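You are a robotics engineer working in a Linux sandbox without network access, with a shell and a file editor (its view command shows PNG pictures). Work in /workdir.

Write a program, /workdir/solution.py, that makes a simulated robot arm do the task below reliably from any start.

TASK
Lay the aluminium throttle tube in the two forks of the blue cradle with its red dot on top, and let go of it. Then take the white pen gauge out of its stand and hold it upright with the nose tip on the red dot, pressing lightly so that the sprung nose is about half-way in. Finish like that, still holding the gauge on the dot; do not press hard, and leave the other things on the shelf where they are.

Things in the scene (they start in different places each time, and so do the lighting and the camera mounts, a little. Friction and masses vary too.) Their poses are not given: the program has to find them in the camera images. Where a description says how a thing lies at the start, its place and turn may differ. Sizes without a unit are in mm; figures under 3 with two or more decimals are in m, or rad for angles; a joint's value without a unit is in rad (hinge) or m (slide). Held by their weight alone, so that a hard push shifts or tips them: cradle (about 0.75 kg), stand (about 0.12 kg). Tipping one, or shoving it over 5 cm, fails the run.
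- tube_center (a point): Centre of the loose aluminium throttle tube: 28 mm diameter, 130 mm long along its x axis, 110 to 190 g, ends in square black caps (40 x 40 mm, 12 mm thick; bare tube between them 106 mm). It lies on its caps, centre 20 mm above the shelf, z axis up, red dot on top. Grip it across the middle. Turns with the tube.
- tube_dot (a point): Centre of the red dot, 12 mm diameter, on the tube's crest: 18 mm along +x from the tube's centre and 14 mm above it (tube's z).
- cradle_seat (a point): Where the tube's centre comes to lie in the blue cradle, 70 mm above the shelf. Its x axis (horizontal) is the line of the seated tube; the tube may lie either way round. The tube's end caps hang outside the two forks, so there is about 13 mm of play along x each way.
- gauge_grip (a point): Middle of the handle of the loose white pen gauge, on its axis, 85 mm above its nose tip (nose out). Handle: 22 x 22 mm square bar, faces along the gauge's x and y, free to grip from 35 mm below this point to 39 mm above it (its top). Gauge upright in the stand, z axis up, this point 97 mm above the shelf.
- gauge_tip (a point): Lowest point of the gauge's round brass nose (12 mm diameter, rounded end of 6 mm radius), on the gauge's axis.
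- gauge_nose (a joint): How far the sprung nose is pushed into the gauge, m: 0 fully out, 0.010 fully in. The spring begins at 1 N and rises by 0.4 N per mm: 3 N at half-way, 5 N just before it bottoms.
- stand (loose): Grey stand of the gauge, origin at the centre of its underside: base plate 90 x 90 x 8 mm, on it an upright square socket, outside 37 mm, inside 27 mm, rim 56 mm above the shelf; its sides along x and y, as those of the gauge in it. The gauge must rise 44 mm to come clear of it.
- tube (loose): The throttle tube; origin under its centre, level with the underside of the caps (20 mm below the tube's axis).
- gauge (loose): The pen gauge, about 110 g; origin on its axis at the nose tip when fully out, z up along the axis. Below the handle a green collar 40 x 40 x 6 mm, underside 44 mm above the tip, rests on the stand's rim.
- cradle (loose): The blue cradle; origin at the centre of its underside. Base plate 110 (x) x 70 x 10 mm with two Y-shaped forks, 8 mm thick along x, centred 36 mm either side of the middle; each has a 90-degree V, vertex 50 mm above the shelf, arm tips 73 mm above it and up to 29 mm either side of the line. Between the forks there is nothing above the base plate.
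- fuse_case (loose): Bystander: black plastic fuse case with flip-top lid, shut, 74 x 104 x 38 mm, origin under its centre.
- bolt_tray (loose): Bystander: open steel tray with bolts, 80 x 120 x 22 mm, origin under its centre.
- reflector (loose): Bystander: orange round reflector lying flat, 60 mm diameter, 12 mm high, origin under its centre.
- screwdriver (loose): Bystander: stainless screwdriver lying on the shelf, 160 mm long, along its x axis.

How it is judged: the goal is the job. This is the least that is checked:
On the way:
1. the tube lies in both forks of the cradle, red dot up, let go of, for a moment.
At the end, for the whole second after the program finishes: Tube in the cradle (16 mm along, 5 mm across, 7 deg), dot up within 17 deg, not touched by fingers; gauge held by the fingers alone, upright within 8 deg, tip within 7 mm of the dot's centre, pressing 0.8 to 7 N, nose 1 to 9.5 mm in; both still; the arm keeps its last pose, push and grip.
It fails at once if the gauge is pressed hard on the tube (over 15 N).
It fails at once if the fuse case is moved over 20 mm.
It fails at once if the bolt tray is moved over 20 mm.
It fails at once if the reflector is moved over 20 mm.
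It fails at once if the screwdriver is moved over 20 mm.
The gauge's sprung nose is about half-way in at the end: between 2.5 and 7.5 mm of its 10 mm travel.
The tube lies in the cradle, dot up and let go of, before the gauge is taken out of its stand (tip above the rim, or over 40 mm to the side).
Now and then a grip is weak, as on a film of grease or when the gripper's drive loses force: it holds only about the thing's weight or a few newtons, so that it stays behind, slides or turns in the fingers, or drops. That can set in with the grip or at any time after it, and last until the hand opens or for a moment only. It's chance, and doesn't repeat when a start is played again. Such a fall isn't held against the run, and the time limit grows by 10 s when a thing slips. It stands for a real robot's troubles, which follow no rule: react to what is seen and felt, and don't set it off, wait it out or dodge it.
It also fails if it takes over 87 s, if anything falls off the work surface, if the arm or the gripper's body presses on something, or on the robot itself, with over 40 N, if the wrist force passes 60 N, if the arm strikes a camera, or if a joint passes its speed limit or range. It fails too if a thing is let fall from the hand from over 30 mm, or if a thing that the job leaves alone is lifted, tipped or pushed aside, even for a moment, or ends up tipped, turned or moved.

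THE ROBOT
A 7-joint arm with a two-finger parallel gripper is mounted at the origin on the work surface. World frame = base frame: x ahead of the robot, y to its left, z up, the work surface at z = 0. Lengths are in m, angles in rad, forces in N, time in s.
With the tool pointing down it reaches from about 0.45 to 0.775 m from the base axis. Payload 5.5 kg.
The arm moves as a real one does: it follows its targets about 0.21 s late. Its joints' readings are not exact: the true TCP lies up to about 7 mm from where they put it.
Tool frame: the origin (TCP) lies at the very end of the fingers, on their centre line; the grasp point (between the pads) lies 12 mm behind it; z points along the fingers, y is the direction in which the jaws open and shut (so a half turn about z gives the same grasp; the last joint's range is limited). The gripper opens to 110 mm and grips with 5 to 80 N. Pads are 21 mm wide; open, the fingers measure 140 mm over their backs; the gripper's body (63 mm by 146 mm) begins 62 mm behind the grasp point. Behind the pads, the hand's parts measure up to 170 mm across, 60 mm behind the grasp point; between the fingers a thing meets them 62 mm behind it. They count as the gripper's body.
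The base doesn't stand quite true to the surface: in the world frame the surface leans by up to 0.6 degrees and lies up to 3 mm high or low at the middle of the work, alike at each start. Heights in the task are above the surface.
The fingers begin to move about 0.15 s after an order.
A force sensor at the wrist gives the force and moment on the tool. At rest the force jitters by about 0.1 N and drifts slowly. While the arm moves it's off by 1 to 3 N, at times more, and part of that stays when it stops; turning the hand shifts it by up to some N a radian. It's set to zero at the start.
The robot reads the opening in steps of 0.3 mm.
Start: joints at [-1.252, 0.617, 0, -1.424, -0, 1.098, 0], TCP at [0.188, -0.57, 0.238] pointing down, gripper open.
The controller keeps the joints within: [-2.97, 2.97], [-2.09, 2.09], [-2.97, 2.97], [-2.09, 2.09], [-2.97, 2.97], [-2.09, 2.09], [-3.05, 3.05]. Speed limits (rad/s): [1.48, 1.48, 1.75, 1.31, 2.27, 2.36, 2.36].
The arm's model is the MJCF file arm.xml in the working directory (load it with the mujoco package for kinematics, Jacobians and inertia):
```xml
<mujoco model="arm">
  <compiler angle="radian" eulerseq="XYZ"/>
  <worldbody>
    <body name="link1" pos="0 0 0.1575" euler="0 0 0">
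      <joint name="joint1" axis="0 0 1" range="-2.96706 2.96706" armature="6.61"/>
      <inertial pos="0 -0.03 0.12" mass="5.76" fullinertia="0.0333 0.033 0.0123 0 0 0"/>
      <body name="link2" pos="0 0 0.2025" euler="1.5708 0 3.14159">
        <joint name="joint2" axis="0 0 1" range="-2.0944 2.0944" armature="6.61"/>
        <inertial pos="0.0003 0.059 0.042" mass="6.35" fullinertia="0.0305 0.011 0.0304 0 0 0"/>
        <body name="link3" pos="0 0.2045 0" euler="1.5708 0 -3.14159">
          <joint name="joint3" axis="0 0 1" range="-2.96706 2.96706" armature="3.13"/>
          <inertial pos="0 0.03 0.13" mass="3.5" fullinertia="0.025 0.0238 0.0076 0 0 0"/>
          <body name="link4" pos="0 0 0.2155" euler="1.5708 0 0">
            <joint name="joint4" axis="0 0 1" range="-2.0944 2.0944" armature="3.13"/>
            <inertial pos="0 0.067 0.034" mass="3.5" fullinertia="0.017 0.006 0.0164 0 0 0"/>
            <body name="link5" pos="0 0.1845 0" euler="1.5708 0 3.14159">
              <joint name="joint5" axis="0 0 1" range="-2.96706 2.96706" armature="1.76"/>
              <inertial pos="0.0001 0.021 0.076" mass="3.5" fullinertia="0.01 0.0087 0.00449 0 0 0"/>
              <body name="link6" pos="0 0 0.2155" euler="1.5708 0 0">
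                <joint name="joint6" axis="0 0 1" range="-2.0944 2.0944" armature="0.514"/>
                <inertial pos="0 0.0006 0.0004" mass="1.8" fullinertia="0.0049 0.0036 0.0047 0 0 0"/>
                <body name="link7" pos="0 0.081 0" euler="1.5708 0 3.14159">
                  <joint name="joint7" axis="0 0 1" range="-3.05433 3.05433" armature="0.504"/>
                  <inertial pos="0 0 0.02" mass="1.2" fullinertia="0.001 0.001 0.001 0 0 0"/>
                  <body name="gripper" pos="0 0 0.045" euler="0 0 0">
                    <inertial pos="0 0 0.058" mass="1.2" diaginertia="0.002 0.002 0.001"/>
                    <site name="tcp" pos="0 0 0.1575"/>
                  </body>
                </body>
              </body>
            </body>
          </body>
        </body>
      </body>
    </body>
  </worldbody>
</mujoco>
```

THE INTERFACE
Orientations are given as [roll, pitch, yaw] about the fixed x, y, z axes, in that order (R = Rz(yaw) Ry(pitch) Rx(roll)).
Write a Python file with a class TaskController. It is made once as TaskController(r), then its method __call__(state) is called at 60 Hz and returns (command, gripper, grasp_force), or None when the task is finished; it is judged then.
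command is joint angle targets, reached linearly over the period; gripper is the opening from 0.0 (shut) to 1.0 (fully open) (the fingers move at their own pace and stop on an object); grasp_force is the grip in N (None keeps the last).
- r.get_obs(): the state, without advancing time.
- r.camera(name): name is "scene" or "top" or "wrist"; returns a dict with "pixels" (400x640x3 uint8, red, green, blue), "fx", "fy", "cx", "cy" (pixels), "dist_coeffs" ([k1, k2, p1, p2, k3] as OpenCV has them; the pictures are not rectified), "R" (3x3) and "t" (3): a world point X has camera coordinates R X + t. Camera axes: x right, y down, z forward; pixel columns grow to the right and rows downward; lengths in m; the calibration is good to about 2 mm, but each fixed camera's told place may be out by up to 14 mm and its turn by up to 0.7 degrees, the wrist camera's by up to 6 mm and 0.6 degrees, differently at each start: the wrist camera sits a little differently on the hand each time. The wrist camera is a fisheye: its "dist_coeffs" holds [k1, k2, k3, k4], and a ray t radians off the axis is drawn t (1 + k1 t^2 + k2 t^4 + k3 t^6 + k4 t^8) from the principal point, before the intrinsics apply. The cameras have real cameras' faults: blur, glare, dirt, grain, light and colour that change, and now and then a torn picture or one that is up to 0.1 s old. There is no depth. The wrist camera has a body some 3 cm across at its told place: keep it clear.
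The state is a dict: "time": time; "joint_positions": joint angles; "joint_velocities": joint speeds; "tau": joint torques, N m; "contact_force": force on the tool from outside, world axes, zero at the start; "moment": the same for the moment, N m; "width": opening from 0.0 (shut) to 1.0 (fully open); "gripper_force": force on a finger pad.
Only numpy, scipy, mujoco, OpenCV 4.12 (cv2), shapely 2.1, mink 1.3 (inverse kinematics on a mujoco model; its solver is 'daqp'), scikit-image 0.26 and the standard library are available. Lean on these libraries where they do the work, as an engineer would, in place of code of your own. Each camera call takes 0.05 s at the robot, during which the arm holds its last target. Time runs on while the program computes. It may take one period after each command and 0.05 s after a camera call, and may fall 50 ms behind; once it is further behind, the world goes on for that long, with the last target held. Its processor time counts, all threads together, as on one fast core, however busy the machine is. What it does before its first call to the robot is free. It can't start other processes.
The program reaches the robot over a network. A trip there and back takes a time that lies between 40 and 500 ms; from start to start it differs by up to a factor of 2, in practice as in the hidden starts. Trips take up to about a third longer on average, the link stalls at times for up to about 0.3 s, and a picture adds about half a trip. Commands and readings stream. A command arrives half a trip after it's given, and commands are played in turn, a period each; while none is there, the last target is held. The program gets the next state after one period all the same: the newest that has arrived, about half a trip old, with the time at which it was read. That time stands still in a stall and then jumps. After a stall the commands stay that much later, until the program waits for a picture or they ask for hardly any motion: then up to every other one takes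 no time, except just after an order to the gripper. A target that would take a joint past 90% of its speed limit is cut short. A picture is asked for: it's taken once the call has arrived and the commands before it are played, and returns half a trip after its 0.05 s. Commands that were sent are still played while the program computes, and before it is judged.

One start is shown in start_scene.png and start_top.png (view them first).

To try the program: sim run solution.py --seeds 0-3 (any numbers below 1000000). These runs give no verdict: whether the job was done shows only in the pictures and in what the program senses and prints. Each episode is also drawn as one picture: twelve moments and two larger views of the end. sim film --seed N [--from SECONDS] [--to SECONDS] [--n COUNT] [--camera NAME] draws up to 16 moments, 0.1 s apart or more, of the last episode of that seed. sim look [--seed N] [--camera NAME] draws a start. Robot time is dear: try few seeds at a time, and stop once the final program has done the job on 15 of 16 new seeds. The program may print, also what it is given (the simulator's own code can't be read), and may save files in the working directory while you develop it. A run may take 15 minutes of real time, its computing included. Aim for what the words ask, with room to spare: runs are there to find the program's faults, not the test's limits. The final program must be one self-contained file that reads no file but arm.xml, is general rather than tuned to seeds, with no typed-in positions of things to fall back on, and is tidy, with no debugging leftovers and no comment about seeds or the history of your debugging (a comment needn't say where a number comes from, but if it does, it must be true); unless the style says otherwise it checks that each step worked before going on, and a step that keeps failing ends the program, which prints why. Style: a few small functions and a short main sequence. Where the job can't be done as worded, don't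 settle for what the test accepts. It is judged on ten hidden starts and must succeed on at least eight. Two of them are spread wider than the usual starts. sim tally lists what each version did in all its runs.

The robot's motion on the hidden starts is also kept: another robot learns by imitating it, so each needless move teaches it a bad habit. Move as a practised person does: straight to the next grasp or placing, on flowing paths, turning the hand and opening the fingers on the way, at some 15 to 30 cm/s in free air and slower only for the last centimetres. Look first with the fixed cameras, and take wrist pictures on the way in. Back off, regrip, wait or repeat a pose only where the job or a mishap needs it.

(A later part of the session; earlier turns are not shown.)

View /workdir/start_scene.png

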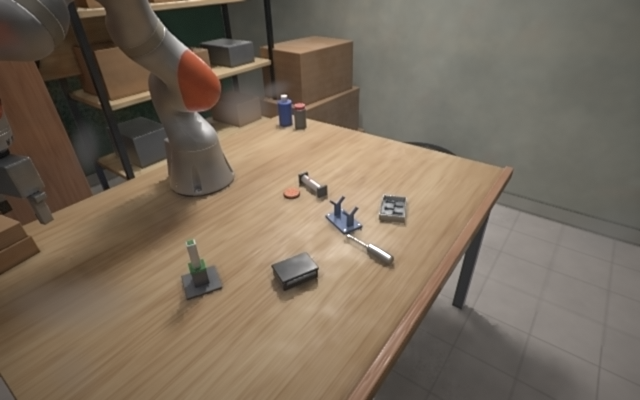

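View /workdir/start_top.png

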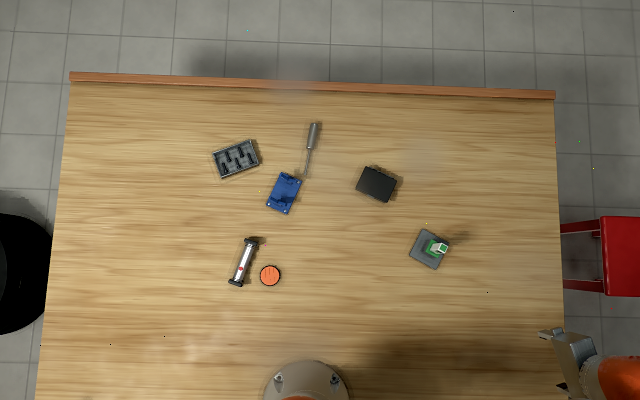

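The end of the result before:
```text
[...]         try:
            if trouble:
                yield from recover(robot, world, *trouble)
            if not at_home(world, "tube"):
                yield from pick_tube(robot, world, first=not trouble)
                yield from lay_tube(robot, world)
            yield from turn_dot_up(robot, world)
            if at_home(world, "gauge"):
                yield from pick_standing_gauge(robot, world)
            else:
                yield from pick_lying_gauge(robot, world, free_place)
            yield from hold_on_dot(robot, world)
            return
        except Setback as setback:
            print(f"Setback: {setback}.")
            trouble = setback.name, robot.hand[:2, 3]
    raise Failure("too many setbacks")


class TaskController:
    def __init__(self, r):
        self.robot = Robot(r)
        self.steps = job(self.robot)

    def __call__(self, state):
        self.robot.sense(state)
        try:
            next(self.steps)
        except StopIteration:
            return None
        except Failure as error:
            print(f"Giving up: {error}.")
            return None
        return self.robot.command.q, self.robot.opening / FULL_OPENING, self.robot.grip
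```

```bash
cd /workdir && sim run solution.py --seeds 108-111
```

```text
seed 108: ran (26.5 s, 0.3 s of it while the program computed)
  peaks (forces smoothed over 0.04 s; joint_speed as a share of its limit): {'wrist_N': 14.45, 'joint_speed': 0.46}
  printed:
    Done: dot 5 deg from the top, nose 5.1 mm in.
seed 109: ran (27.39 s, 0.51 s of it while the program computed)
  peaks (forces smoothed over 0.04 s; joint_speed as a share of its limit): {'wrist_N': 17.97, 'joint_speed': 0.46}
  printed:
    Done: dot 3 deg from the top, nose 5.0 mm in.
seed 110: ran (29.61 s, 0.24 s of it while the program computed)
  peaks (forces smoothed over 0.04 s; joint_speed as a share of its limit): {'wrist_N': 18.47, 'joint_speed': 0.3}
  printed:
    Done: dot 4 deg from the top, nose 4.7 mm in.
seed 111: ran (27.32 s, 0.23 s of it while the program computed)
  peaks (forces smoothed over 0.04 s; joint_speed as a share of its limit): {'wrist_N': 15.22, 'joint_speed': 0.46}
  printed:
    Done: dot 1 deg from the top, nose 4.8 mm in.
seed 108 drawn, picture: /workdir/pics/film_47_108.png
seed 109 drawn, picture: /workdir/pics/film_47_109.png
seed 110 drawn, picture: /workdir/pics/film_47_110.png
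seed 111 drawn, picture: /workdir/pics/film_47_111.png
4 run
```

```bash
cd /workdir && sim run solution.py --seeds 112-115
```

View /workdir/pics/film_47_110.png

```text
seed 112: ran (26.0 s, 0.31 s of it while the program computed)
  peaks (forces smoothed over 0.04 s; joint_speed as a share of its limit): {'wrist_N': 19.09, 'joint_speed': 0.46}
  printed:
    Done: dot 0 deg from the top, nose 5.0 mm in.
seed 113: ran (27.75 s, 0.36 s of it while the program computed)
  peaks (forces smoothed over 0.04 s; joint_speed as a share of its limit): {'wrist_N': 18.73, 'joint_speed': 0.46}
  printed:
    Done: dot 6 deg from the top, nose 5.0 mm in.
seed 114: ran (27.82 s, 0.29 s of it while the program computed)
  peaks (forces smoothed over 0.04 s; joint_speed as a share of its limit): {'wrist_N': 17.4, 'joint_speed': 0.46}
  printed:
    Done: dot 2 deg from the top, nose 5.0 mm in.
seed 115: ran (26.32 s, 0.24 s of it while the program computed)
  peaks (forces smoothed over 0.04 s; joint_speed as a share of its limit): {'wrist_N': 18.42, 'joint_speed': 0.35}
  printed:
    Done: dot 3 deg from the top, nose 5.1 mm in.
seed 112 drawn, picture: /workdir/pics/film_51_112.png
seed 113 drawn, picture: /workdir/pics/film_51_113.png
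seed 114 drawn, picture: /workdir/pics/film_51_114.png
seed 115 drawn, picture: /workdir/pics/film_51_115.png
4 run
```

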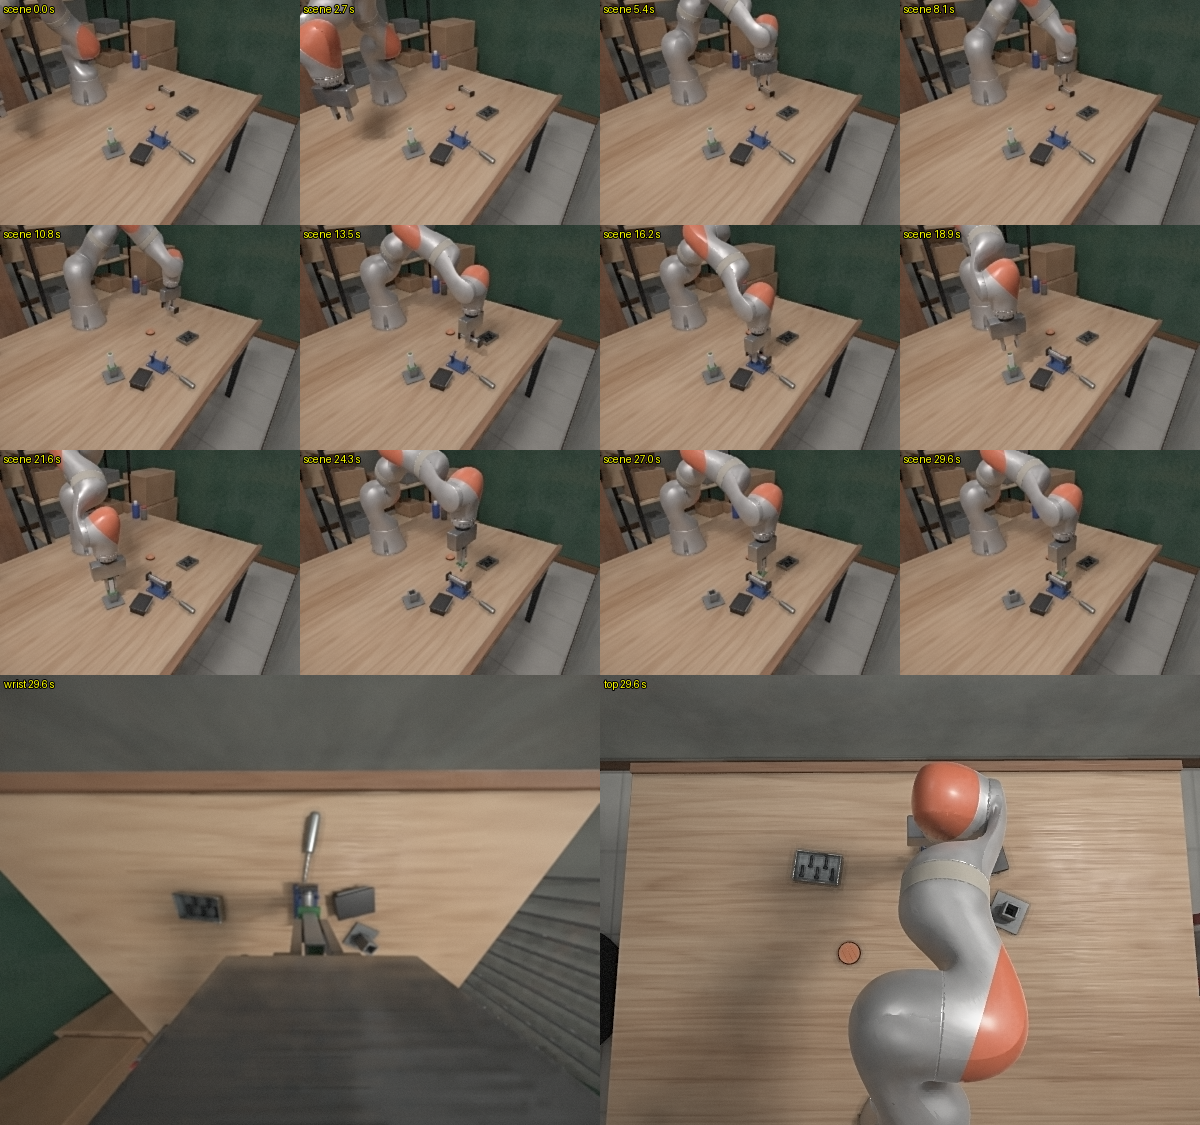

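```bash
cd /workdir && cat > /tmp/sheet.py <<'E'
import cv2, glob, numpy as np
rows=[]
for s in range(100,116):
    im=cv2.imread(sorted(glob.glob(f'pics/film_*_{s}.png'))[-1])
    a=im[60:200,80:230]; b=im[450+60:450+200,900+80:900+230]
    t=cv2.resize(np.hstack([a,b]),None,fx=1.6,fy=1.6,interpolation=cv2.INTER_CUBIC)
    cv2.putText(t,str(s),(4,18),0,0.6,(0,255,255),2); rows.append(cv2.copyMakeBorder(t,2,2,4,4,0))
cv2.imwrite('/tmp/sheet.png',np.vstack([np.hstack(rows[i:i+4]) for i in range(0,16,4)]))
E
python /tmp/sheet.py
cat > /tmp/dry.py <<'E'
import sys; sys.path.insert(0,'/workdir')
import numpy as np, solution as S, types
from solution import *
rb=Robot(types.SimpleNamespace(camera=None))
st=dict(joint_positions=np.array([0,0.617,0,-1.424,0,1.098,0.]),width=0.4,gripper_force=0,contact_force=np.zeros(3))
rb.sense(st)
w={"cradle":pose((0.6,0,0)),"stand":pose((0.55,-0.22,0))}; w["tube"]=home(w,"tube")
for xy in [(0.55,-0.11),(0.6,0.08),(0.5,0.2)]:
    out=[]
    for k in range(8):
        g=pose((*xy,0),(0,0,k*np.pi/4))@LYING["gauge"]; w["gauge"]=g
        out.append(("L" if lying_grip(rb,w,g,True) is not None else "-")+("T" if lying_grip(rb,w,g,False) is not None else "-"))
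    print(xy,out)
E
python /tmp/dry.py; sim tally | tail -25; md5sum solution.py
```

View /tmp/sheet.png

```text
(0.55, -0.11) ['LT', 'LT', 'LT', 'LT', '-T', '-T', 'LT', '-T']
(0.6, 0.08) ['-T', '-T', '-T', '-T', '-T', 'LT', 'LT', 'LT']
(0.5, 0.2) ['LT', 'LT', 'LT', 'LT', '-T', 'LT', 'LT', 'LT']
versions 1-4: 9 runs
version 5, try.py: 4 runs, on seeds 8-11; peak wrist force 17 N, highest fall 3 mm, largest shift of a thing to be left alone 0 mm
version 6, try.py: 2 runs, on seeds 9-10; peak wrist force 14 N, highest fall 0 mm, largest shift of a thing to be left alone 0 mm
version 7, try.py: 2 runs, on seeds 12-13; peak wrist force 15 N, highest fall 76 mm, largest shift of a thing to be left alone 0 mm
version 8, try.py: 2 runs, on seeds 14-15; peak wrist force 14 N, highest fall 52 mm, largest shift of a thing to be left alone 0 mm
version 9, try.py: 6 runs, on seeds 12-13,16-19; peak wrist force 18 N, highest fall 0 mm, largest shift of a thing to be left alone 0 mm
version 10, try.py: 1 runs, on seeds 22; peak wrist force 20 N, highest fall 0 mm, largest shift of a thing to be left alone 0 mm
version 11, try.py: 1 runs, on seeds 24; peak wrist force 18 N, highest fall 0 mm, largest shift of a thing to be left alone 0 mm
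version 12, try.py: 2 runs, on seeds 20-21; peak wrist force 20 N, highest fall 113 mm, largest shift of a thing to be left alone 0 mm
version 13, try.py: 2 runs, on seeds 20-21; peak wrist force 20 N, highest fall 102 mm, largest shift of a thing to be left alone 0 mm
version 14, try.py: 2 runs, on seeds 25-26; peak wrist force 19 N, highest fall 80 mm, largest shift of a thing to be left alone 0 mm
version 15, try.py: 2 runs, on seeds 20-21; peak wrist force 23 N, highest fall 101 mm, largest shift of a thing to be left alone 0 mm
version 16, solution.py as it stands: 16 runs, on seeds 100-115; peak wrist force 21 N, highest fall 0 mm, largest shift of a thing to be left alone 0 mm
27cfc85672ae42c27d51b94d4e3ef03b  solution.py
```

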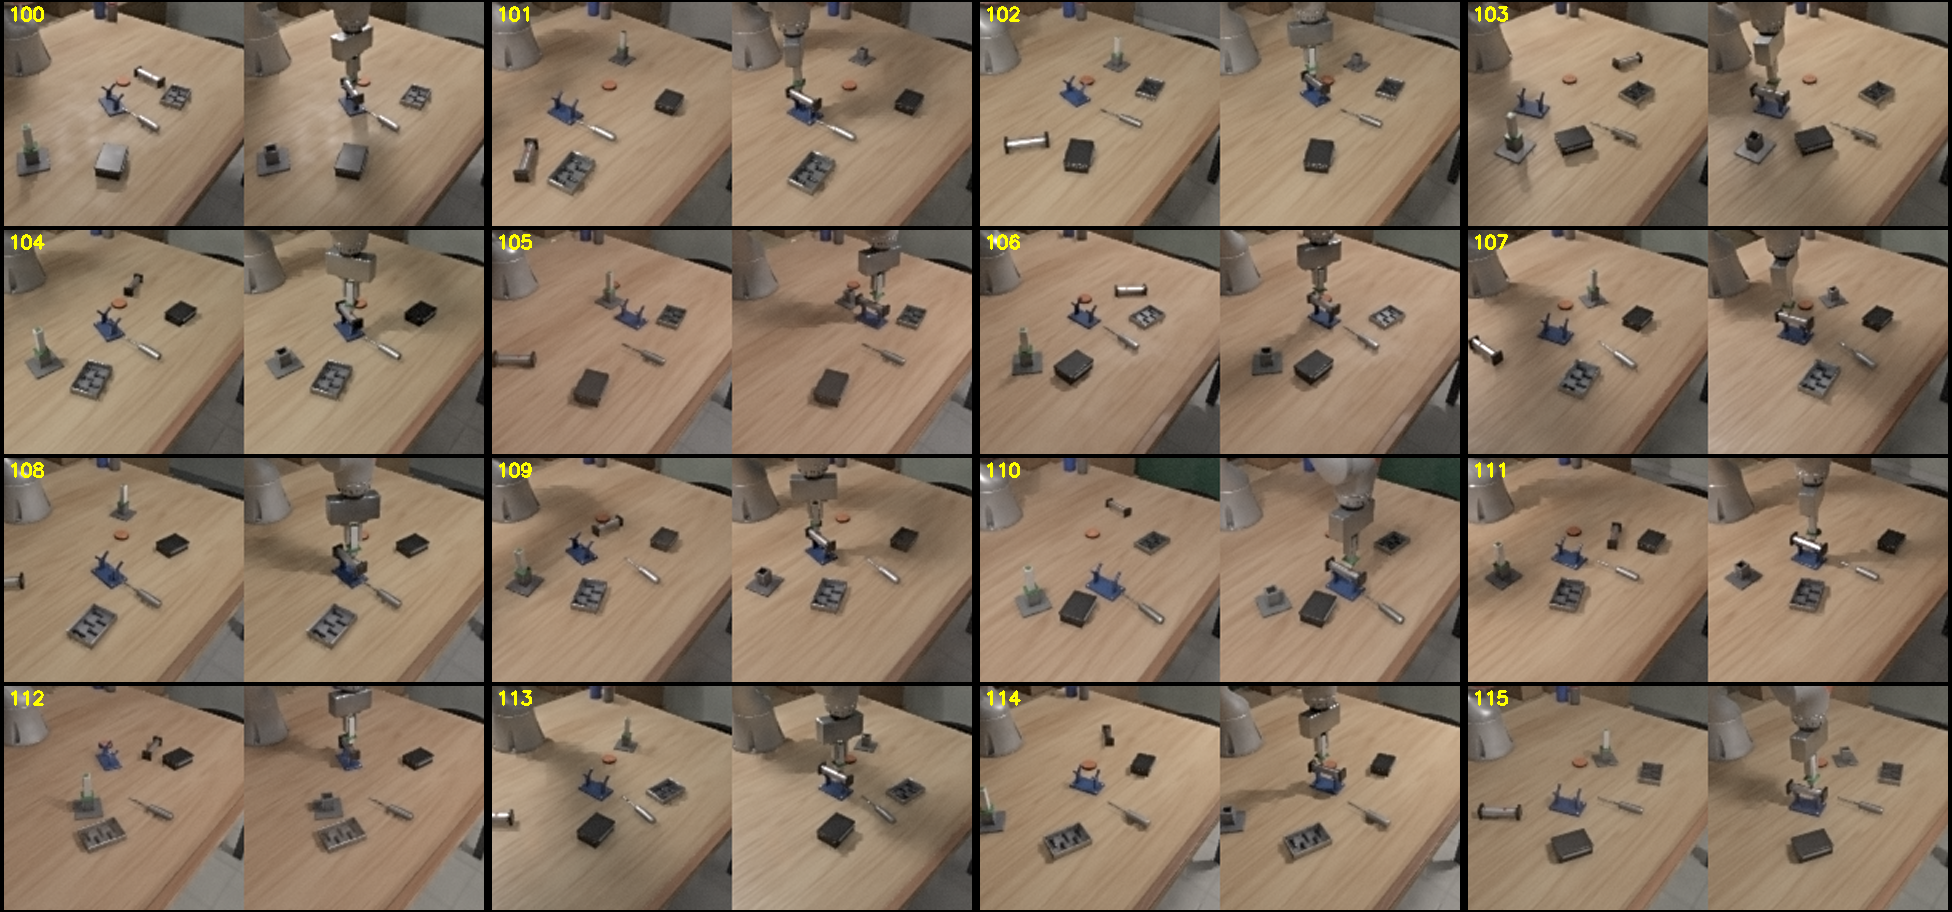

